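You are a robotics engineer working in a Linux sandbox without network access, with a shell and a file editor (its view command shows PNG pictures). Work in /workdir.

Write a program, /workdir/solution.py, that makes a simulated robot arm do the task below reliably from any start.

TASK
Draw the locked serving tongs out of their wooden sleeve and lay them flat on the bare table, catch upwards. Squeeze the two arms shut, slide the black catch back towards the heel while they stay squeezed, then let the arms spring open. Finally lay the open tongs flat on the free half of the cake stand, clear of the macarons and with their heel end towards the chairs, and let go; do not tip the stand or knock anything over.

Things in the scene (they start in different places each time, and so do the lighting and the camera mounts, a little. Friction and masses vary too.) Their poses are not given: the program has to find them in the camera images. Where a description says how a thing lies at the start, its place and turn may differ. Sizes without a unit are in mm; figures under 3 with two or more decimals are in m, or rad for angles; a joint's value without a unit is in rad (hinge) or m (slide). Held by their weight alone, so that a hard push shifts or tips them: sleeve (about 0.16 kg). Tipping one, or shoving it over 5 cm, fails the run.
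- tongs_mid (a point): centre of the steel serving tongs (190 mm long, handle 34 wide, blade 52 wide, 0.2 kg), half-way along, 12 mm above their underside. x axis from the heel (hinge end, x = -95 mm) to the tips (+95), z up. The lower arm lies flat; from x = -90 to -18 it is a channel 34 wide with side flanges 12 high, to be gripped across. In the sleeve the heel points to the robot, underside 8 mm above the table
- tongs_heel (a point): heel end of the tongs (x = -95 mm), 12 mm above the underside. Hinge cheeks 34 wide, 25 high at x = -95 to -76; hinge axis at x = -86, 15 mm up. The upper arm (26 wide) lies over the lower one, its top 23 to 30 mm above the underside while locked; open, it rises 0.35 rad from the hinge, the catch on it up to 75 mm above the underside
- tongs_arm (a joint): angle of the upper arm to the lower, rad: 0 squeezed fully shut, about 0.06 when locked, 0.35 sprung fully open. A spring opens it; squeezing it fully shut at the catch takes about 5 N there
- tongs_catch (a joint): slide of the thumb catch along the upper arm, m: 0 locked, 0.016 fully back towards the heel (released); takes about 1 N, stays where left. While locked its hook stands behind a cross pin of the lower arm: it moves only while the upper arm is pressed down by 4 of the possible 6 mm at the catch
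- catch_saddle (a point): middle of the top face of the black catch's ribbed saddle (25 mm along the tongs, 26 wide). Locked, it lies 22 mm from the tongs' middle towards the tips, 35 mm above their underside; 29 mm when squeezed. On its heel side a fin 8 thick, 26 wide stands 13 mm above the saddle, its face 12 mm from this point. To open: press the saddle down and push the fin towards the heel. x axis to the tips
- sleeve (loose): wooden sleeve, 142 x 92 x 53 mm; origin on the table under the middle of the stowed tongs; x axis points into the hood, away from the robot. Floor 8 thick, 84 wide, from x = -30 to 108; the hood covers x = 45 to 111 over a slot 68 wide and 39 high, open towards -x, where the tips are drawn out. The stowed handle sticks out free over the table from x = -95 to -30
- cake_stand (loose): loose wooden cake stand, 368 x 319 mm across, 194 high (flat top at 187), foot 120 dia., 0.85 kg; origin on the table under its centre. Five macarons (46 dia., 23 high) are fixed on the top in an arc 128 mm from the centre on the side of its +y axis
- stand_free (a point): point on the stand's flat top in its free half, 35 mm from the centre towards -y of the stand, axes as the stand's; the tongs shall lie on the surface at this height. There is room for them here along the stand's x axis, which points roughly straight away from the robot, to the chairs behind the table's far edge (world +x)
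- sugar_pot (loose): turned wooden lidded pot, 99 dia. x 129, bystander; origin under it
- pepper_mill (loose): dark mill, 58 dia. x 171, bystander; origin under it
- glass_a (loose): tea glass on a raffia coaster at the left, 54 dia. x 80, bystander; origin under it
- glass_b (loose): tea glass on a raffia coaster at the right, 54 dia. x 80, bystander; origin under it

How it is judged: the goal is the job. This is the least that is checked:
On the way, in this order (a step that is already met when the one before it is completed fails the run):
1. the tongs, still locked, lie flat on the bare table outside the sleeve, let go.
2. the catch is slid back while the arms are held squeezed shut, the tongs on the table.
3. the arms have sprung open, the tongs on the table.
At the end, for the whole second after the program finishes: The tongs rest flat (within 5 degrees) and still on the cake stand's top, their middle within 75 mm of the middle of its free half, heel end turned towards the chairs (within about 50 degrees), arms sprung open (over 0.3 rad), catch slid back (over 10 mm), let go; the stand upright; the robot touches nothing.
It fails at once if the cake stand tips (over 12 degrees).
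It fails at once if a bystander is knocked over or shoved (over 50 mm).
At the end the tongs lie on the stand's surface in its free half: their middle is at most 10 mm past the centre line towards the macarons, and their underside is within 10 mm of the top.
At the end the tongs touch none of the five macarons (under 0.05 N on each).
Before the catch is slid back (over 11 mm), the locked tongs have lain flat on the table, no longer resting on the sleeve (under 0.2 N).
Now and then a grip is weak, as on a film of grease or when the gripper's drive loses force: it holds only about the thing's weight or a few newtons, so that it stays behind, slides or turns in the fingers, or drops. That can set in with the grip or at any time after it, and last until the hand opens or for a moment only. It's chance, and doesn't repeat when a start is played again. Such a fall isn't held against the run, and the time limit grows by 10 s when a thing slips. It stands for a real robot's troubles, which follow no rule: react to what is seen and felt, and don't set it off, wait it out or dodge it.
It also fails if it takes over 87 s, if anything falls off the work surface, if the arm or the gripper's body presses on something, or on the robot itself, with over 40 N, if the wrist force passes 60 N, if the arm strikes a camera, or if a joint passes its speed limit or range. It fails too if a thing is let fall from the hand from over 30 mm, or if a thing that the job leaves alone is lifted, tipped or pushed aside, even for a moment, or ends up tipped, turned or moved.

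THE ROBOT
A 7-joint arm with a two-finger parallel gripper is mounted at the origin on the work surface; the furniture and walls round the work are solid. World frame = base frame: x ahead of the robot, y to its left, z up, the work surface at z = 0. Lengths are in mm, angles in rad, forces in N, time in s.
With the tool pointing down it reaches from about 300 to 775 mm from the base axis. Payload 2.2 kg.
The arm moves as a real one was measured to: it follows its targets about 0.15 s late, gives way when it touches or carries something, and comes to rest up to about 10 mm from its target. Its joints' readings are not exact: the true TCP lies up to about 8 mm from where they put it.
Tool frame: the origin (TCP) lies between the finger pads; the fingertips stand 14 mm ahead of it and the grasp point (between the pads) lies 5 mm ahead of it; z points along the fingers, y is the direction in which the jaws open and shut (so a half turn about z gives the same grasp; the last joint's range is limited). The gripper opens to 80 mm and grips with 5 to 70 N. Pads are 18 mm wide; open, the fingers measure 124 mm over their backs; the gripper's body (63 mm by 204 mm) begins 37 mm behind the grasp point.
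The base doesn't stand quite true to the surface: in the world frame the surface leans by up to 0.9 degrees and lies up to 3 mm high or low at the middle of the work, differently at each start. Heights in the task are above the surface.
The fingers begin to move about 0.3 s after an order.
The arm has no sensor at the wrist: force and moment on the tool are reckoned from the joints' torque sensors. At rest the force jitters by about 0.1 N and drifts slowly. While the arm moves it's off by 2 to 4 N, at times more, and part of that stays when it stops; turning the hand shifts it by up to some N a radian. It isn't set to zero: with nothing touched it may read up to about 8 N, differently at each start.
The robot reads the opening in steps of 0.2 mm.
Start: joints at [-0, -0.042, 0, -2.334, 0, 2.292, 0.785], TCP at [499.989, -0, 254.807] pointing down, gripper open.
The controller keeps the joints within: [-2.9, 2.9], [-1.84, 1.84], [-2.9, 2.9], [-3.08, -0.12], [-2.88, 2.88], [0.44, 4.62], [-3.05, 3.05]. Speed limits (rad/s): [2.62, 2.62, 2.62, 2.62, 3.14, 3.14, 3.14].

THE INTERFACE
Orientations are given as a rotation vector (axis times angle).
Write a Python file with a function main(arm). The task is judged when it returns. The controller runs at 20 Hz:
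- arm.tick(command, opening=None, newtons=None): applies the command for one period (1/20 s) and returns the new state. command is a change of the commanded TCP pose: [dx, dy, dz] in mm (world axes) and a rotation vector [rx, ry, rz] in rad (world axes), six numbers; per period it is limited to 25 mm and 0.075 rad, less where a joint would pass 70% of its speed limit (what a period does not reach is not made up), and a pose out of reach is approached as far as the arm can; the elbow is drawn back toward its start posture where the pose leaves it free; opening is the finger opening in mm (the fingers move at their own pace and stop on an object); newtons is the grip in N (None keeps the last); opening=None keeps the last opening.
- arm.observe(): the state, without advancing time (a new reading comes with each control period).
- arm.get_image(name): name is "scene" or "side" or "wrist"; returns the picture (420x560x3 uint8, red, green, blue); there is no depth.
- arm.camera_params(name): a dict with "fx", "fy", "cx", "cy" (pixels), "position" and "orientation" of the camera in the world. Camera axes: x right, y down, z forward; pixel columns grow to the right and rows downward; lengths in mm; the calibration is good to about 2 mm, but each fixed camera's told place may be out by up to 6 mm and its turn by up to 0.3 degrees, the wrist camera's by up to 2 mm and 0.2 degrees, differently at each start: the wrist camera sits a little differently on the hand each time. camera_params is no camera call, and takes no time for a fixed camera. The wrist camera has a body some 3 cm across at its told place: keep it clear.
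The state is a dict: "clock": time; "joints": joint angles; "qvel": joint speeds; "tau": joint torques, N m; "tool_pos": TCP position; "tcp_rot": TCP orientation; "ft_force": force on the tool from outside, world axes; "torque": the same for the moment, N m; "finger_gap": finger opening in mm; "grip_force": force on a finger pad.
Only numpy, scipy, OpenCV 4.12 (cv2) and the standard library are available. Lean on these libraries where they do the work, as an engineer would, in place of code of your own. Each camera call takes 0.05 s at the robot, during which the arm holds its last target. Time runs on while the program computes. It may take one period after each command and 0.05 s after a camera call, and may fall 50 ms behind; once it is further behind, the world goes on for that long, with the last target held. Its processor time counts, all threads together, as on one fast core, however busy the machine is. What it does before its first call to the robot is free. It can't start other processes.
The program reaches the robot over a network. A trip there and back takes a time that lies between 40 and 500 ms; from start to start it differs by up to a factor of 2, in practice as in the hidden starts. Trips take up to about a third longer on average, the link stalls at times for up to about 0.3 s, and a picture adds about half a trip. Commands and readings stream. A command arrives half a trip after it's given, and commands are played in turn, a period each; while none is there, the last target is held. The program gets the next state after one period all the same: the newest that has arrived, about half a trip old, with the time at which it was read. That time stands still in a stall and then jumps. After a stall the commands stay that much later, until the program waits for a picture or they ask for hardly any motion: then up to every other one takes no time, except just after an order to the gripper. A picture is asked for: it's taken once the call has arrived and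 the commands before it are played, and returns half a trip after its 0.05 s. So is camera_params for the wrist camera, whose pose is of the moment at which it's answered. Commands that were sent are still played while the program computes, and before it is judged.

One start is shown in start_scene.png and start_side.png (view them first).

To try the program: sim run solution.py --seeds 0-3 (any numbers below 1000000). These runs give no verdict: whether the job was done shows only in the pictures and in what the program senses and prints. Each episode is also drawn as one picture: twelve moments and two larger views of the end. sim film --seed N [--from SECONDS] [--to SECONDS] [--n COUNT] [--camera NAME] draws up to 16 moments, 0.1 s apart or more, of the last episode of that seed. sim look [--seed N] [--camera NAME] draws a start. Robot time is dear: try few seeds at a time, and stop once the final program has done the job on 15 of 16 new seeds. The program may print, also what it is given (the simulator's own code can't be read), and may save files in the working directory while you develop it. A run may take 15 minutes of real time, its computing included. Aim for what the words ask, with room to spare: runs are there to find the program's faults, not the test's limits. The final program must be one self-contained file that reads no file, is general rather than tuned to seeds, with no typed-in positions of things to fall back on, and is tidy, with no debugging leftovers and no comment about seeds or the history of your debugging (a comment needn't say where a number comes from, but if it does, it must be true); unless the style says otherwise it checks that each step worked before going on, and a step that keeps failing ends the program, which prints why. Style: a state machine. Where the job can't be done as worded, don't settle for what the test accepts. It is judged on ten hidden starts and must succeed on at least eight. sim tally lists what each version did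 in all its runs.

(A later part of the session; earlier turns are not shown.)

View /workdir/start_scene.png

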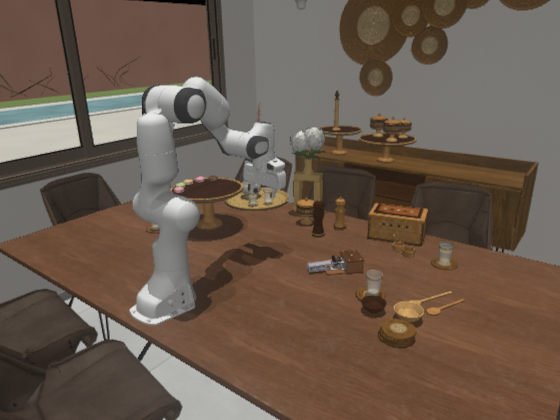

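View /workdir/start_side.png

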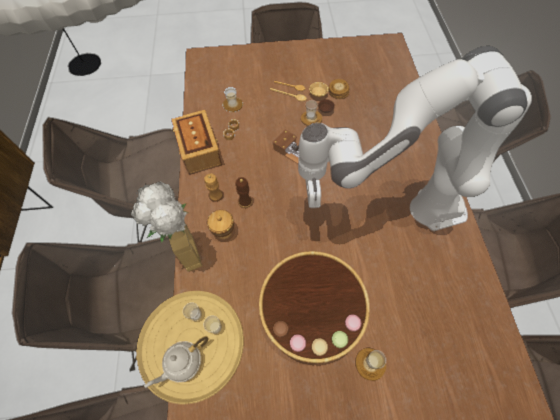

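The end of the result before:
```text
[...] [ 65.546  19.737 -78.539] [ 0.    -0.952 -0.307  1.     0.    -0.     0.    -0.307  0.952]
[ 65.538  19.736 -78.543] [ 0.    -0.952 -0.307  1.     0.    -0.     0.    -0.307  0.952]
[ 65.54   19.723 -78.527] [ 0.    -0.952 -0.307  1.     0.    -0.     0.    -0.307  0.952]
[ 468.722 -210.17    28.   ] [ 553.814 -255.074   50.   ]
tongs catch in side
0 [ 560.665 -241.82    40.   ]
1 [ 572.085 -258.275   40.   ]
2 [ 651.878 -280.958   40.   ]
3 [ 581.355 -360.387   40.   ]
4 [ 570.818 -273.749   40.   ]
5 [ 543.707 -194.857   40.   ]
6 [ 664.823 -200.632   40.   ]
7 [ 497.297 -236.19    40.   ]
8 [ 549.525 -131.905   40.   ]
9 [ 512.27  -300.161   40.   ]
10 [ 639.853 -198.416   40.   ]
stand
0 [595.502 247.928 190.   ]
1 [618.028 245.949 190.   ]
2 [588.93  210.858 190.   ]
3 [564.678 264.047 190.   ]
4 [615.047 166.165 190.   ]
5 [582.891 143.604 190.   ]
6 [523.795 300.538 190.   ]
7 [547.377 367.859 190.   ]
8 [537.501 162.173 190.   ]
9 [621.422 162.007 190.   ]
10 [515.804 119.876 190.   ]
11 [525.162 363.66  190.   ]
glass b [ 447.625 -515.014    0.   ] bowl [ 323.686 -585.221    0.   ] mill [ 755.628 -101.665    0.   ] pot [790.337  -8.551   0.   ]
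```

```bash
cd /workdir; cat > probe2.py <<'E'
import numpy as np, cv2, pickle, time, os
from scipy.spatial.transform import Rotation as R
def main(arm):
    s=arm.observe()
    out=[];log=[]
    def snap(n):
        im=arm.get_image(n); p=arm.camera_params(n); s=arm.observe()
        out.append((n,im,p,s))
    cp=np.array(s['tool_pos'],float); cr=R.from_rotvec(s['tcp_rot'])
    def rot(yaw,tilt=0): return R.from_euler('z',yaw)*R.from_euler('y',-tilt)*R.from_rotvec([np.pi,0,0])
    def go(p,T,r=None,w=10,op=None,lin=False,fstop=None):
        nonlocal cp,cr
        p=np.array(p,float);n=int(T*20);p0=cp.copy();r0=cr;dr=((r if r is not None else cr)*r0.inv()).as_rotvec()
        f0=arm.observe()['ft_force'][2]
        for i in range(1,n+w+1):
            u=min(i/n,1)
            if not lin:u=u*u*(3-2*u)
            q=p0+(p-p0)*u; rq=R.from_rotvec(dr*u)*r0
            s=arm.tick(list(q-cp)+list((rq*cr.inv()).as_rotvec()),opening=op if i==1 else None);cp=q;cr=rq
            log.append((cp.copy(),cr.as_rotvec(),s))
            if fstop and s['ft_force'][2]-f0>fstop: break
        print('at',np.round(cp,1),np.round(s['tool_pos']-cp,1),np.round((R.from_rotvec(s['tcp_rot'])*cr.inv()).as_rotvec(),3),np.round(s['ft_force'],1),s['clock'],len(log))
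    go([520,-200,420],1.5,rot(0,.3)); snap('wrist')
    y=-.485; ax=np.array([np.cos(y),np.sin(y),0]); m=np.array([548.5,-252,0])
    go(m+15*ax+[0,0,170],1.5,rot(y)); snap('wrist')
    go(m-20*ax+[0,0,100],1,rot(y)); snap('wrist')
    go([430,-100,120],1,rot(0),op=0); snap('wrist')
    go([430,-100,40],1)
    for d in ([2,0,0],[2,0,0],[2,0,0],[-2,0,0],[-2,0,0],[-2,0,0],[0,2,0],[0,2,0],[0,2,0],[0,-2,0],[0,-2,0],[0,-2,0]):
        go(cp+d,.1,w=10)
    go([430,-100,-10],3,lin=True,fstop=12)
    go(cp,.1,w=15);snap('wrist')
    go(cp+[0,0,20],2,lin=True)
    pickle.dump((out,log),open(f'/workdir/d/p2.pkl','wb'))
E
sim run probe2.py --seeds 0-0; python3 -c "
import pickle,cv2,numpy as np,glob
np.set_printoptions(precision=1,suppress=True,linewidth=200)
o,log=pickle.load(open('d/p2.pkl','rb'))
ims=[cv2.resize(x[1][...,::-1],None,fx=1.7,fy=1.7,interpolation=cv2.INTER_CUBIC) for x in o]
cv2.imwrite('m.png',np.vstack([np.hstack(ims[:2]),np.hstack(ims[2:4])]))
for i,(c,r,s) in enumerate(log):
  if 40<=i<80 or i>310: print(i,round(s['clock'],2),c,s['tool_pos'],s['ft_force'],s['finger_gap'])
"
```

View /workdir/m.png

```text
seed 0: ran (25.49 s)
  peaks (forces smoothed over 0.04 s; joint_speed as a share of its limit): {'wrist_N': 13.3, 'joint_speed': 0.29}
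  printed:
    at [ 520. -200.  420.] [-0.2 -0.8 -1.6] [-0.019 -0.008 -0.013] [ 2.4  3.3 -4.8] 1.875 40
    at [ 561.8 -259.   170. ] [-3.3  2.9 -1.3] [0.006 0.002 0.014] [ 4.3  0.7 -4.2] 4.4917 80
    at [ 530.8 -242.7  100. ] [-1.8  2.4  0.6] [0.015 0.015 0.007] [ 5.4  0.7 -3.2] 6.5667 110
    at [ 430. -100.  120.] [ 0.6  2.1 -2.4] [ 0.013  0.021 -0.026] [ 1.8  2.2 -3.9] 8.65 140
    at [ 430. -100.   40.] [-4.3  2.3  1.4] [ 0.015  0.014 -0.012] [ 1.2  2.5 -2.7] 10.75 170
    at [ 432. -100.   40.] [-3.5  2.1  2.6] [ 0.012  0.01  -0.009] [-0.1  2.3 -3.7] 11.375 182
    at [ 434. -100.   40.] [-3.7  2.   3.5] [ 0.01   0.007 -0.008] [ 1.1  2.6 -4.2] 11.9667 194
    at [ 436. -100.   40.] [-3.7  1.9  3.6] [ 0.008  0.005 -0.006] [ 1.4  2.8 -4.2] 12.5917 206
    at [ 434. -100.   40.] [-2.1  1.3  3. ] [ 0.008  0.006 -0.007] [ 2.   2.9 -3.7] 13.1917 218
    at [ 432. -100.   40.] [-0.6  0.9  2.5] [ 0.007  0.008 -0.008] [ 2.   2.4 -3.9] 13.7917 230
    at [ 430. -100.   40.] [-0.6  1.   1.6] [ 0.007  0.011 -0.008] [ 1.7  2.4 -3.6] 14.375 242
    at [430. -98.  40.] [-0.4  1.1  1.5] [ 0.007  0.012 -0.003] [ 1.9  1.8 -3.7] 14.9583 254
    at [430. -96.  40.] [-0.5  0.9  1.3] [0.007 0.013 0.001] [ 1.3  0.9 -3.9] 15.5833 266
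    at [430. -94.  40.] [-0.5  0.7  1.1] [0.006 0.013 0.005] [ 1.4  1.6 -4. ] 16.1917 278
    at [430. -96.  40.] [-0.9  0.7  1.1] [0.005 0.014 0.002] [ 0.7  2.6 -4.3] 16.7833 290
    at [430. -98.  40.] [-1.3  1.3  1.1] [ 0.004  0.014 -0.001] [ 1.   2.2 -4.5] 17.3417 302
    at [ 430. -100.   40.] [-1.6  1.7  1.1] [ 0.003  0.014 -0.004] [ 1.   2.6 -4.6] 17.9833 314
    at [ 430. -100.    5.] [-4.6  2.6 12.2] [ 0.005  0.016 -0.005] [-4.   4.7  8.2] 20.075 356
    at [ 430. -100.    5.] [-4.6  2.6 12.2] [ 0.006  0.016 -0.005] [-3.5  4.4  9.6] 20.8917 373
    at [ 430. -100.   25.] [-0.   1.5 -4.8] [ 0.003  0.006 -0.005] [ 1.1  2.  -4.6] 24.0167 423
seed 0 drawn, picture: /workdir/pics/film_2_0.png
1 run
40 2.56 [ 520.1 -200.2  419.2] [ 519.8 -200.2  418.5] [ 2.4  3.4 -5.3] 80.494
41 2.61 [ 520.5 -200.8  416.8] [ 519.8 -200.2  418.5] [ 2.5  3.4 -5.4] 80.494
42 2.62 [ 521.2 -201.7  413. ] [ 519.8 -200.2  418.5] [ 2.5  3.4 -5.4] 80.494
43 2.67 [ 522.  -202.9  407.9] [ 519.8 -200.2  418.6] [ 2.5  3.5 -5.4] 80.494
44 2.76 [ 523.1 -204.4  401.5] [ 519.8 -200.2  418.5] [ 2.5  3.4 -5.4] 80.494
45 2.8 [ 524.3 -206.1  394. ] [ 519.8 -200.2  418.5] [ 2.5  3.4 -5.4] 80.494
46 2.83 [ 525.8 -208.1  385.5] [ 519.8 -200.2  418.5] [ 2.5  3.4 -5.4] 80.494
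47 2.88 [ 527.3 -210.3  376.1] [ 519.8 -200.2  418.5] [ 2.5  3.4 -5.4] 80.494
48 2.94 [ 529.  -212.7  366. ] [ 519.7 -200.3  418.1] [ 2.9  3.7 -4.5] 80.494
49 3.0 [ 530.8 -215.3  355.2] [ 519.7 -200.8  416.6] [ 2.5  3.6 -3.8] 80.494
50 3.05 [ 532.7 -218.   343.8] [ 519.7 -201.5  413.6] [ 3.5  3.6 -3.3] 80.494
51 3.1 [ 534.7 -220.8  332. ] [ 519.7 -202.5  408.8] [ 2.9  3.2 -2.5] 80.494
52 3.13 [ 536.7 -223.6  319.9] [ 519.6 -203.3  404.7] [ 2.3  1.7 -2.8] 80.494
53 3.16 [ 538.8 -226.6  307.5] [ 519.7 -203.9  401.1] [ 1.9  1.7 -2.8] 80.494
54 3.21 [ 540.9 -229.5  295. ] [ 519.8 -205.3  392.9] [ 1.6  1.8 -2.3] 80.494
55 3.31 [ 543.  -232.4  282.5] [ 521.1 -208.5  373.7] [ 1.4  2.1 -2.9] 80.494
56 3.33 [ 545.  -235.4  270.1] [ 521.6 -209.2  370.3] [ 1.5  2.3 -2.3] 80.494
57 3.38 [ 547.1 -238.2  258. ] [ 523.1 -211.3  359.4] [ 1.6  1.7 -2.1] 80.494
58 3.45 [ 549.  -241.   246.2] [ 525.5 -214.6  341.7] [ 1.2  2.4 -1.3] 80.494
59 3.48 [ 550.9 -243.7  234.8] [ 526.3 -215.8  335.6] [ 1.4  3.  -1.5] 80.494
60 3.5 [ 552.7 -246.3  224. ] [ 527.  -216.9  329.3] [ 1.8  3.3 -2.2] 80.494
61 3.55 [ 554.4 -248.6  213.9] [ 528.4 -219.3  316.7] [ 1.7  2.8 -3.4] 80.494
62 3.67 [ 556.  -250.9  204.5] [ 532.1 -225.3  287.7] [ 2.4  2.2 -2.7] 80.494
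63 3.72 [ 557.4 -252.9  196. ] [ 533.9 -228.1  275.6] [ 3.3  1.6 -3.9] 80.494
64 3.73 [ 558.7 -254.6  188.5] [ 534.6 -229.   271.6] [ 3.5  2.4 -4. ] 80.494
65 3.77 [ 559.7 -256.1  182.1] [ 536.2 -231.3  261.7] [ 3.4  0.7 -2.7] 80.494
66 3.87 [ 560.6 -257.3  177. ] [ 539.7 -236.3  240.6] [ 3.1  1.3 -3.2] 80.494
67 3.91 [ 561.2 -258.2  173.2] [ 541.3 -238.6  231.4] [ 4.2  1.8 -3.3] 80.494
68 3.96 [ 561.6 -258.8  170.8] [ 543.2 -241.1  220.8] [ 3.1  1.6 -2.8] 80.494
69 3.98 [ 561.8 -259.   170. ] [ 544.2 -242.4  215.8] [ 3.5  2.  -2.8] 80.494
70 4.03 [ 561.8 -259.   170. ] [ 546.  -244.8  206.1] [ 4.   2.3 -3.2] 80.494
71 4.1 [ 561.8 -259.   170. ] [ 548.4 -247.7  194.6] [ 4.4  1.2 -3.8] 80.494
72 4.15 [ 561.8 -259.   170. ] [ 550.1 -249.7  187.1] [ 4.9  1.8 -3.4] 80.494
73 4.21 [ 561.8 -259.   170. ] [ 552.  -251.8  179.9] [ 5.3  1.7 -4.2] 80.494
74 4.27 [ 561.8 -259.   170. ] [ 553.8 -253.4  174.3] [ 5.9  0.3 -4.2] 80.494
75 4.32 [ 561.8 -259.   170. ] [ 555.2 -254.5  171. ] [ 5.1  0.9 -5.2] 80.494
76 4.34 [ 561.8 -259.   170. ] [ 555.8 -255.   169.8] [ 4.3  0.6 -5.5] 80.494
77 4.39 [ 561.8 -259.   170. ] [ 557.  -255.6  168.5] [ 4.1  0.4 -5.5] 80.494
78 4.45 [ 561.8 -259.   170. ] [ 558.  -255.9  168.4] [ 4.5  0.5 -5.4] 80.494
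79 4.49 [ 561.8 -259.   170. ] [ 558.5 -256.   168.7] [ 4.3  0.7 -4.2] 80.494
311 17.88 [ 430. -100.   40.] [428.4 -98.1  41.1] [ 0.8  2.7 -4.9] 0.482
312 17.93 [ 430. -100.   40.] [428.4 -98.3  41.1] [ 1.   2.7 -4.6] 0.482
313 17.98 [ 430. -100.   40.] [428.4 -98.3  41.1] [ 1.   2.6 -4.6] 0.482
314 18.02 [ 430.  -100.    39.2] [428.4 -98.3  41.1] [ 1.2  2.7 -4.5] 0.482
315 18.07 [ 430.  -100.    38.3] [428.4 -98.3  41.1] [ 1.2  2.8 -4.5] 0.482
316 18.12 [ 430.  -100.    37.5] [428.3 -98.3  41.1] [ 1.2  2.8 -4.5] 0.482
317 18.19 [ 430.  -100.    36.7] [428.3 -98.4  41.1] [ 1.1  2.7 -4.5] 0.482
318 18.24 [ 430.  -100.    35.8] [428.4 -98.3  41.1] [ 1.1  2.7 -4.6] 0.482
319 18.27 [ 430. -100.   35.] [428.4 -98.4  41.1] [ 1.1  2.7 -4.6] 0.482
320 18.32 [ 430.  -100.    34.2] [428.4 -98.3  41.1] [ 1.2  2.6 -4.6] 0.482
321 18.36 [ 430.  -100.    33.3] [428.4 -98.3  41.1] [ 1.1  2.7 -4.6] 0.482
322 18.38 [ 430.  -100.    32.5] [428.4 -98.4  41.1] [ 1.1  2.7 -4.6] 0.482
323 18.46 [ 430.  -100.    31.7] [428.3 -98.3  40.9] [ 1.4  2.5 -4.2] 0.482
324 18.52 [ 430.  -100.    30.8] [428.  -98.3  40.5] [ 1.5  2.3 -3.6] 0.482
325 18.57 [ 430. -100.   30.] [427.7 -98.2  39.9] [ 1.6  2.4 -3.4] 0.482
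326 18.63 [ 430.  -100.    29.2] [427.3 -98.1  39.1] [ 1.3  2.6 -4.1] 0.482
327 18.68 [ 430.  -100.    28.3] [427.1 -98.   38.4] [ 1.4  2.7 -3.9] 0.482
328 18.73 [ 430.  -100.    27.5] [426.9 -98.   37.6] [ 0.7  2.4 -4.1] 0.482
329 18.79 [ 430.  -100.    26.7] [426.7 -97.9  36.5] [ 1.1  2.7 -4. ] 0.482
330 18.84 [ 430.  -100.    25.8] [426.5 -97.8  35.7] [ 1.   2.4 -4. ] 0.482
331 18.88 [ 430. -100.   25.] [426.3 -97.8  35. ] [ 1.7  1.9 -3.9] 0.482
332 18.93 [ 430.  -100.    24.2] [426.2 -97.7  34.3] [ 2.   1.7 -3.7] 0.482
333 18.98 [ 430.  -100.    23.3] [426.  -97.6  33.5] [ 1.7  1.4 -3.9] 0.482
334 19.02 [ 430.  -100.    22.5] [425.8 -97.6  32.8] [ 2.1  1.4 -3.8] 0.482
335 19.07 [ 430.  -100.    21.7] [425.7 -97.5  32. ] [ 2.2  1.2 -3.8] 0.482
336 19.14 [ 430.  -100.    20.8] [425.5 -97.5  31.1] [ 2.1  1.7 -3.6] 0.482
337 19.18 [ 430. -100.   20.] [425.4 -97.4  30.5] [ 1.7  2.1 -3.7] 0.482
338 19.22 [ 430.  -100.    19.2] [425.3 -97.4  30. ] [ 2.1  2.5 -3.4] 0.482
339 19.27 [ 430.  -100.    18.3] [425.3 -97.4  29.2] [ 2.   2.3 -3.7] 0.482
340 19.31 [ 430.  -100.    17.5] [425.3 -97.4  28.6] [ 1.5  2.4 -4. ] 0.482
341 19.36 [ 430.  -100.    16.7] [425.2 -97.4  27.8] [ 1.   1.7 -4.3] 0.482
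342 19.41 [ 430.  -100.    15.8] [425.2 -97.4  27. ] [ 1.4  2.1 -4.1] 0.482
343 19.45 [ 430. -100.   15.] [425.3 -97.4  26.3] [ 1.6  2.1 -4. ] 0.482
344 19.5 [ 430.  -100.    14.2] [425.3 -97.4  25.5] [ 1.7  2.4 -3.8] 0.482
345 19.58 [ 430.  -100.    13.3] [425.3 -97.4  24. ] [ 2.5  3.  -3.3] 0.482
346 19.63 [ 430.  -100.    12.5] [425.3 -97.4  23.2] [ 2.3  3.2 -3.1] 0.482
347 19.68 [ 430.  -100.    11.7] [425.3 -97.4  22.4] [ 2.   3.  -2.6] 0.482
348 19.71 [ 430.  -100.    10.8] [425.3 -97.4  21.9] [ 2.   2.9 -2.6] 0.482
349 19.76 [ 430. -100.   10.] [425.3 -97.4  21.1] [ 2.   2.9 -2.7] 0.482
350 19.83 [ 430.  -100.     9.2] [425.3 -97.3  19.9] [ 1.9  2.8 -2.8] 0.482
351 19.87 [ 430.  -100.     8.3] [425.3 -97.3  19.3] [ 1.7  2.6 -3. ] 0.482
352 19.92 [ 430.  -100.     7.5] [425.3 -97.4  18.5] [ 1.9  2.6 -2.6] 0.482
353 19.99 [ 430.  -100.     6.7] [425.4 -97.4  17.3] [0.8 3.2 1.9] 0.482
354 20.03 [ 430.  -100.     5.8] [425.4 -97.4  17.2] [-4.2  4.4  7.3] 0.482
355 20.07 [ 430. -100.    5.] [425.4 -97.4  17.2] [-4.   4.7  8.2] 0.482
356 20.12 [ 430. -100.    5.] [425.4 -97.4  17.2] [-4.   4.6  8.6] 0.482
357 20.18 [ 430. -100.    5.] [425.4 -97.4  17.2] [-3.7  4.6  8. ] 0.482
358 20.23 [ 430. -100.    5.] [425.4 -97.3  17.2] [-3.6  4.5  8.3] 0.482
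359 20.28 [ 430. -100.    5.] [425.4 -97.4  17.2] [-3.5  4.4  8. ] 0.482
360 20.34 [ 430. -100.    5.] [425.4 -97.4  17.2] [-3.3  4.4  8.3] 0.482
361 20.38 [ 430. -100.    5.] [425.4 -97.4  17.2] [-3.5  4.4  9.1] 0.482
362 20.43 [ 430. -100.    5.] [425.4 -97.4  17.2] [-3.5  4.4  9.6] 0.482
363 20.48 [ 430. -100.    5.] [425.4 -97.4  17.2] [-3.5  4.5  9.6] 0.482
364 20.53 [ 430. -100.    5.] [425.4 -97.3  17.2] [-3.4  4.5  9.6] 0.482
365 20.56 [ 430. -100.    5.] [425.4 -97.4  17.2] [-3.5  4.4  9.6] 0.482
366 20.61 [ 430. -100.    5.] [425.4 -97.3  17.2] [-3.5  4.5  9.6] 0.482
367 20.69 [ 430. -100.    5.] [425.4 -97.4  17.2] [-3.5  4.4  9.7] 0.482
368 20.74 [ 430. -100.    5.] [425.4 -97.3  17.2] [-3.5  4.4  9.6] 0.482
369 20.79 [ 430. -100.    5.] [425.4 -97.4  17.2] [-3.5  4.4  9.6] 0.482
370 20.84 [ 430. -100.    5.] [425.4 -97.3  17.2] [-3.5  4.4  9.6] 0.482
371 20.88 [ 430. -100.    5.] [425.4 -97.3  17.2] [-3.5  4.4  9.7] 0.482
372 20.89 [ 430. -100.    5.] [425.4 -97.4  17.2] [-3.5  4.4  9.6] 0.482
373 21.56 [ 430.  -100.     5.5] [425.4 -97.4  17.2] [-3.5  4.5  9.6] 0.482
374 21.59 [ 430. -100.    6.] [425.4 -97.4  17.2] [-3.5  4.4  9.5] 0.482
375 21.64 [ 430.  -100.     6.5] [425.4 -97.4  17.2] [-3.5  4.5  9.6] 0.482
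376 21.72 [ 430. -100.    7.] [425.3 -97.4  17.2] [-3.4  4.5  9.6] 0.482
377 21.74 [ 430.  -100.     7.5] [425.4 -97.3  17.2] [-3.5  4.5  9.6] 0.482
378 21.79 [ 430. -100.    8.] [425.4 -97.4  17.2] [-3.5  4.6  9.6] 0.482
379 21.84 [ 430.  -100.     8.5] [425.3 -97.4  17.2] [-3.4  4.5  9.6] 0.482
380 21.89 [ 430. -100.    9.] [425.4 -97.4  17.2] [-3.5  4.6  9.5] 0.482
381 21.93 [ 430.  -100.     9.5] [425.3 -97.3  17.2] [-3.5  4.5  9.6] 0.482
382 21.98 [ 430. -100.   10.] [425.4 -97.3  17.2] [-3.5  4.5  9.7] 0.482
383 22.07 [ 430.  -100.    10.5] [425.4 -97.4  17.2] [-3.4  4.5  9.7] 0.482
384 22.12 [ 430. -100.   11.] [425.4 -97.3  17.2] [-3.4  4.5  9.6] 0.482
385 22.15 [ 430.  -100.    11.5] [425.4 -97.4  17.2] [-3.6  4.6  9.6] 0.482
386 22.15 [ 430. -100.   12.] [425.4 -97.4  17.2] [-3.6  4.6  9.6] 0.482
387 22.15 [ 430.  -100.    12.5] [425.4 -97.4  17.2] [-3.6  4.6  9.6] 0.482
388 22.15 [ 430. -100.   13.] [425.4 -97.4  17.2] [-3.6  4.6  9.6] 0.482
389 22.33 [ 430.  -100.    13.5] [425.4 -97.4  17.2] [-3.5  4.6  9.6] 0.482
390 22.38 [ 430. -100.   14.] [425.4 -97.3  17.2] [-3.5  4.5  9.6] 0.482
391 22.41 [ 430.  -100.    14.5] [425.3 -97.3  17.2] [-3.4  4.6  9.6] 0.482
392 22.45 [ 430. -100.   15.] [425.4 -97.4  17.2] [-3.5  4.6  9.6] 0.482
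393 22.53 [ 430.  -100.    15.5] [425.4 -97.4  17.2] [-3.5  4.6  9.6] 0.482
394 22.61 [ 430. -100.   16.] [425.4 -97.4  17.2] [-3.5  4.6  9.6] 0.482
395 22.66 [ 430.  -100.    16.5] [425.4 -97.4  17.2] [-3.4  4.5  9.2] 0.482
396 22.71 [ 430. -100.   17.] [425.4 -97.4  17.2] [-3.2  4.5  8.7] 0.482
397 22.76 [ 430.  -100.    17.5] [425.4 -97.4  17.2] [-3.2  4.5  8.1] 0.482
398 22.81 [ 430. -100.   18.] [425.4 -97.4  17.2] [-3.1  4.5  7.6] 0.482
399 22.86 [ 430.  -100.    18.5] [425.4 -97.4  17.2] [-2.9  4.5  7. ] 0.482
400 22.91 [ 430. -100.   19.] [425.4 -97.4  17.2] [-2.9  4.5  6.5] 0.482
401 22.97 [ 430.  -100.    19.5] [425.4 -97.4  17.2] [-2.7  4.3  5.8] 0.482
402 23.0 [ 430. -100.   20.] [425.4 -97.4  17.3] [-2.6  4.3  5.5] 0.482
403 23.0 [ 430.  -100.    20.5] [425.4 -97.4  17.3] [-2.6  4.3  5.5] 0.482
404 23.05 [ 430. -100.   21.] [425.4 -97.3  17.3] [-2.6  4.3  5. ] 0.482
405 23.16 [ 430.  -100.    21.5] [425.4 -97.4  17.3] [-2.4  4.2  3.9] 0.482
406 23.21 [ 430. -100.   22.] [425.4 -97.4  17.3] [-2.2  4.2  3.2] 0.482
407 23.26 [ 430.  -100.    22.5] [425.5 -97.4  17.3] [-2.1  4.2  2.7] 0.482
408 23.3 [ 430. -100.   23.] [425.5 -97.4  17.3] [-2.   4.2  2.3] 0.482
409 23.34 [ 430.  -100.    23.5] [425.5 -97.4  17.3] [-1.8  4.2  1.7] 0.482
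410 23.39 [ 430. -100.   24.] [425.5 -97.4  17.4] [-1.6  4.1  0.9] 0.482
411 23.45 [ 430.  -100.    24.5] [425.6 -97.4  17.4] [ 0.2  3.7 -1.6] 0.482
412 23.5 [ 430. -100.   25.] [426.3 -97.6  17.7] [ 1.3  3.4 -2.8] 0.482
413 23.54 [ 430. -100.   25.] [427.1 -97.8  18.1] [ 1.8  3.  -2.8] 0.482
414 23.59 [ 430. -100.   25.] [428.  -98.   18.4] [ 2.2  2.1 -3.2] 0.482
415 23.65 [ 430. -100.   25.] [428.7 -98.2  18.7] [ 1.2  1.7 -3.4] 0.482
416 23.72 [ 430. -100.   25.] [429.  -98.3  18.9] [ 1.   1.8 -3.4] 0.482
417 23.77 [ 430. -100.   25.] [429.1 -98.3  18.9] [ 1.   1.8 -3.5] 0.482
418 23.81 [ 430. -100.   25.] [429.1 -98.3  18.9] [ 1.   1.8 -3.6] 0.482
419 23.86 [ 430. -100.   25.] [429.2 -98.3  19.1] [ 1.   1.7 -3.9] 0.482
420 23.91 [ 430. -100.   25.] [429.4 -98.4  19.4] [ 1.   1.9 -4. ] 0.482
421 23.97 [ 430. -100.   25.] [429.8 -98.4  19.9] [ 0.7  2.1 -4.5] 0.482
422 24.02 [ 430. -100.   25.] [430.  -98.5  20.2] [ 1.1  2.  -4.6] 0.482
```

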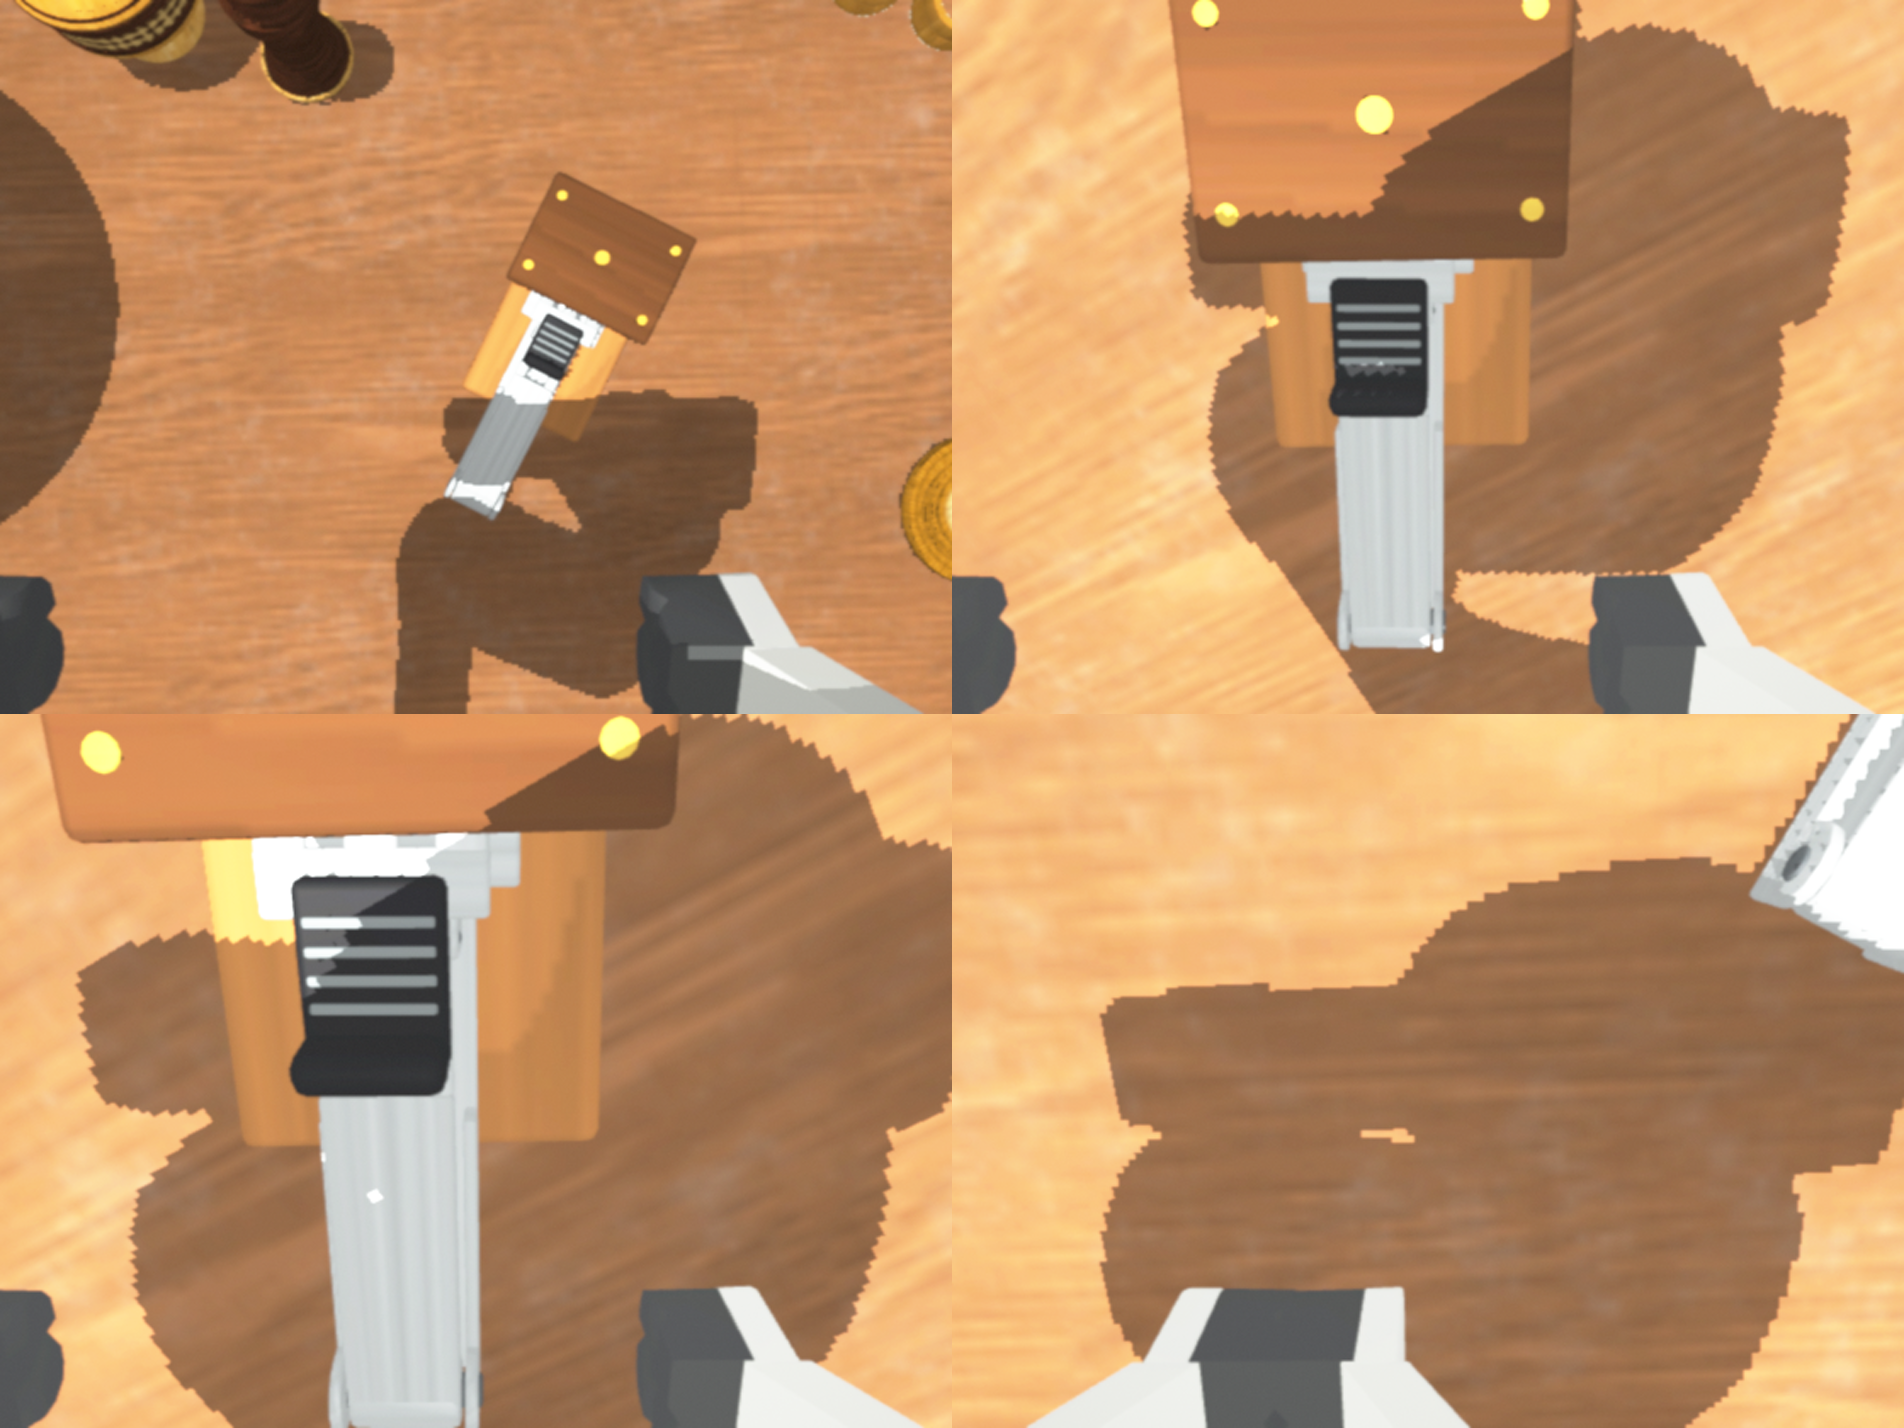

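```bash
cd /workdir; cat > motion.py <<'E'
from collections import deque

import cv2
import numpy as np
from scipy.spatial.transform import Rotation

PERIOD = 0.05
TIP = 14.0
UP = np.array([0.0, 0.0, 1.0])


def heading(yaw):
    return np.array([np.cos(yaw), np.sin(yaw), 0.0])


def hand_rotation(yaw, pitch=0.0):
    """Tool pointing down, its x axis along yaw and raised by pitch."""
    return Rotation.from_euler("ZYX", [yaw, -pitch, np.pi])


class Hand:
    """Moves the fingertips along reference paths.

    The arm stops some mm short of its targets, so a bias is added to them. It is
    learnt by comparing each reading with the reference of one delay earlier, in
    those directions in which the reference has not been moving.
    """

    def __init__(self, arm):
        self.arm = arm
        self.state = arm.observe()
        self.sent_pos = np.array(self.state["tool_pos"], float)
        self.sent_rot = Rotation.from_rotvec(self.state["tcp_rot"])
        nose = self.sent_rot.apply([1, 0, 0])
        self.pos, self.yaw, self.pitch = self.tip, np.arctan2(nose[1], nose[0]), 0.0
        self.bias = np.zeros(6)
        self.past = deque(maxlen=40)
        self.delay = 8
        self.forces = deque(maxlen=40)

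    @property
    def rot(self):
        return Rotation.from_rotvec(self.state["tcp_rot"])

    @property
    def tip(self):
        return self.state["tool_pos"] + self.rot.apply([0, 0, TIP])

    @property
    def gap(self):
        return self.state["finger_gap"]

    def lift_force(self, ticks=1):
        return float(np.median(list(self.forces)[-ticks:]))

    def step(self, servo=(1, 1, 1), opening=None, newtons=None):
        rot = hand_rotation(self.yaw, self.pitch)
        self.past.append((self.pos.copy(), rot, self.bias.copy()))
        self._learn_bias(np.array(servo, float))
        rot = Rotation.from_rotvec(self.bias[3:]) * rot
        pos = self.pos + self.bias[:3] - rot.apply([0, 0, TIP])
        command = np.r_[pos - self.sent_pos, (rot * self.sent_rot.inv()).as_rotvec()]
        self.sent_pos, self.sent_rot = pos, rot
        last_clock = self.state["clock"]
        self.state = self.arm.tick(command, opening=opening, newtons=newtons)
        self.fresh = self.state["clock"] > last_clock
        self.forces.append(self.state["ft_force"][2])

    def _learn_bias(self, servo):
        if len(self.past) < self.delay + 5 or not self.fresh:
            return
        pos, rot, bias = self.past[-self.delay - 1]
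        early, late = self.past[-self.delay - 5], self.past[-self.delay + 2]
        errors = pos - self.tip, (rot * self.rot.inv()).as_rotvec()
        travels = late[0] - early[0], (late[1] * early[1].inv()).as_rotvec()
        for part, error, travel, still, fast, mask in zip(
                (slice(0, 3), slice(3, 6)), errors, travels, (0.3, 0.002), (45.0, 0.1), (servo, servo.max())):
            change = bias[part] + error - self.bias[part]
            size = np.linalg.norm(travel)
            if size > fast:
                continue
            if size > still:
                change -= travel * (travel @ change) / size ** 2
            self.bias[part] += 0.25 * change * mask
        limit = np.repeat([14.0, 0.05], 3)
        self.bias = np.clip(self.bias, -limit, limit)

    def grip(self, opening, newtons=None):
        self.step(opening=opening, newtons=newtons)

    def wait(self, ticks, servo=(1, 1, 1)):
        for _ in range(ticks):
            self.step(servo)

    def move(self, pos, yaw=None, pitch=0.0, speed=220.0, servo=(1, 1, 1)):
        start = np.r_[self.pos, self.yaw, self.pitch]
        change = np.r_[pos, self.yaw if yaw is None else yaw, pitch] - start
        distance, angle = np.linalg.norm(change[:3]), np.linalg.norm(change[3:])
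        seconds = max(distance / speed, np.sqrt(distance / 200.0), angle / 0.85, np.sqrt(angle / 1.2), 0.2)
        for u in np.linspace(0, 1, int(seconds / PERIOD) + 2)[1:]:
            now = start + change * u * u * (3 - 2 * u)
            self.pos, self.yaw, self.pitch = now[:3], now[3], now[4]
            self.step(servo)

    def settle(self, tolerance=1.2, seconds=2.0):
        self.wait(self.delay)
        for _ in range(int(seconds / PERIOD)):
            if np.abs(self.pos - self.tip).max() < tolerance and np.abs(self.state["qvel"]).max() < 0.02:
                return True
            self.step()
        return False

    def feel_down(self, lowest, speed, newtons):
        """Sinks until the upward force has risen by newtons; returns the free force or None."""
        self.wait(2)
        free = self.lift_force(5)
        while self.pos[2] > lowest:
            self.pos = self.pos - UP * speed * PERIOD
            self.step((1, 1, 0) if self.lift_force() - free < 2.5 else (0, 0, 0))
            if self.lift_force(2) - free > newtons:
                return free
        return None
E
cat > probe3.py <<'E'
import pickle,sys
exec(open('/workdir/motion.py').read())
np.set_printoptions(precision=1,suppress=True)
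class Rec:
    def __init__(s,a): s.a=a;s.log=[];s.pics=[];s.h=None
    def observe(s): return s.a.observe()
    def tick(s,c,opening=None,newtons=None):
        st=s.a.tick(c,opening=opening,newtons=newtons); s.log.append((s.h.pos.copy(),s.h.bias.copy(),s.h.tip,st)); return st
def main(arm):
    r=Rec(arm);h=Hand(r);r.h=h
    def snap(n='wrist'):
        im=arm.get_image(n); s=arm.observe(); p=arm.camera_params(n); r.pics.append((n,im,p,s))
    def say(t): print(t,len(r.log),round(h.state['clock'],1),h.pos,h.tip-h.pos,h.bias[:3],h.state['ft_force'],h.gap,np.degrees((h.rot*hand_rotation(h.yaw,h.pitch).inv()).as_rotvec()))
    y=-.485; ax=heading(y); m=np.array([548.5,-252,0]); z0=3.2
    h.move([500,-150,300]);h.grip(60)
    h.move(m-45*ax+UP*80,y)
    h.move(m-45*ax+UP*(z0+10.5),speed=45); say('down'); h.settle(); say('settled')
    h.grip(0,60);h.wait(20,(0,0,0));say('closed');snap()
    h.move(h.pos+UP*2);h.move(h.pos-ax*65,speed=50);h.move(h.pos+UP*30);h.wait(8);say('drawn');snap()
    y=1.1;ax=heading(y);m=np.array([380.,-170,0])
    h.move(m-45*ax+UP*45,y);h.move(m-45*ax+UP*18,speed=50);h.wait(4)
    print(h.feel_down(-15,12,4));say('touch');h.grip(80);h.wait(15,(0,0,0));say('open')
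    h.move(h.pos+UP*70);h.move(m+30*ax+UP*170);h.settle();say('hover');snap()
    h.move(m+70*ax+UP*220);h.settle(3);snap();h.grip(0,40)
    h.move(m+23*ax+UP*80);h.move(m+23*ax+UP*48,speed=40);h.settle();say('above');snap()
    print(h.feel_down(10,12,9));say('pressed');h.wait(10,(0,0,0));say('held');snap()
    h.move(h.pos-ax*22,speed=18,servo=(1,1,0));h.wait(10,(1,1,0));say('slid');snap()
    p0=h.pos.copy(); zs=h.tip[2]
    h.move(np.r_[p0[:2],zs+3],servo=(1,1,0));p0=h.pos.copy()
    for a in np.linspace(0,.42,30):
        h.pos=p0+UP*100*np.sin(a)-ax*(80*(1-np.cos(a))+22*np.sin(a));h.step((1,1,0))
    h.move(h.pos+UP*30);say('released');h.grip(80)
    h.move(m+30*ax+UP*220);h.settle(3);snap()
    h.move(m+ax*0+UP*200,y+1.0);h.settle(3);snap();snap('side')
    h.move(m+ax*0+UP*200+heading(y+1.57)*60,y+1.57,pitch=-.4);h.settle(3);snap()
    pickle.dump((r.pics,r.log),open('/workdir/d/p3.pkl','wb'))
E
sim run probe3.py --seeds 0-0; python3 -c "
import pickle,cv2,numpy as np,glob
o,log=pickle.load(open('d/p3.pkl','rb'))
ims=[x[1][...,::-1] for x in o]; ims+= [ims[0]*0]*(12-len(ims))
cv2.imwrite('m.png',np.vstack([np.hstack(ims[i*3:i*3+3]) for i in range(4)]))
"
```

View /workdir/m.png

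```text
seed 0: ran (46.07 s)
  peaks (forces smoothed over 0.04 s; joint_speed as a share of its limit): {'wrist_N': 21.98, 'joint_speed': 0.48}
  printed:
    down 71 3.5 [ 508.7 -231.    13.7] [-1.4  0.5 16. ] [ 7.3 -2.3  1.4] [ 3.9  0.5 -2.7] 60.009 [ 0.1 -0.1  0.5]
    settled 95 4.7 [ 508.7 -231.    13.7] [0.5 0.8 0.9] [ 4.7 -2.6 -3.3] [ 4.4  0.3 -3.3] 60.009 [ 0.5 -0.1 -0.5]
    closed 116 5.7 [ 508.7 -231.    13.7] [ 0.4  0.6 -0.1] [ 4.7 -2.7 -3.3] [ 4.   0.6 -2.2] 33.499 [ 0.2 -0.  -0.2]
    drawn 164 8.7 [ 451.2 -200.7   45.7] [10.3 -4.4 -6.6] [-4.2  0.8  1.1] [ 5.4 -0.1 -5.5] 33.499 [-0.5 -1.3  0.1]
    -5.59575069211537
    touch 265 14.3 [ 359.6 -210.1   -9.6] [ 0.1  0.1 14.5] [ 4.4 -4.   7.2] [-10.7   1.2   5. ] 33.499 [ 0.1 -0.  -0. ]
    open 281 15.1 [ 359.6 -210.1   -9.6] [-1.   0.8 12.1] [ 4.4 -4.   7.2] [-10.4   0.5  -2.1] 54.948 [ 0.  -0.1  0. ]
    hover 354 18.7 [ 393.6 -143.3  170. ] [ 0.6  0.  -0.4] [-1.7  2.4  4.4] [-7.5 -1.5 -4.3] 80.012 [ 0.  -0.2 -0.1]
    above 450 24.8 [ 390.4 -149.5   48. ] [ 0.5 -0.7  1.2] [ 1.8 -5.1 -3.6] [-7.8 -0.4 -3.6] 0.482 [-0.  -0.2  0.2]
    -3.9204126458030215
    pressed 502 27.9 [ 390.4 -149.5   18. ] [ 0.3 -1.  13.1] [ 3.8 -4.6 -3.1] [-10.   -0.    5.5] 0.482 [-0.2 -0.3  0.3]
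    held 512 28.4 [ 390.4 -149.5   18. ] [ 0.9 -1.2 12.6] [ 3.8 -4.6 -3.1] [-11.3   0.7  11.7] 0.482 [-0.3 -0.5  0.3]
    slid 547 30.9 [ 380.5 -169.1   18. ] [ 4.8  3.5 12.5] [-1.3 -1.4 -3.1] [-4.9  3.5 12. ] 0.482 [-0.3 -0.5 -0.5]
    released 591 33.8 [ 373.2 -183.3  104.3] [  0.5   3.5 -38.1] [-7.5  3.6 -3. ] [-6.5 -0.7 -3.8] 0.482 [ 0.2  0.2 -0. ]
seed 0 drawn, picture: /workdir/pics/film_3_0.png
1 run
```

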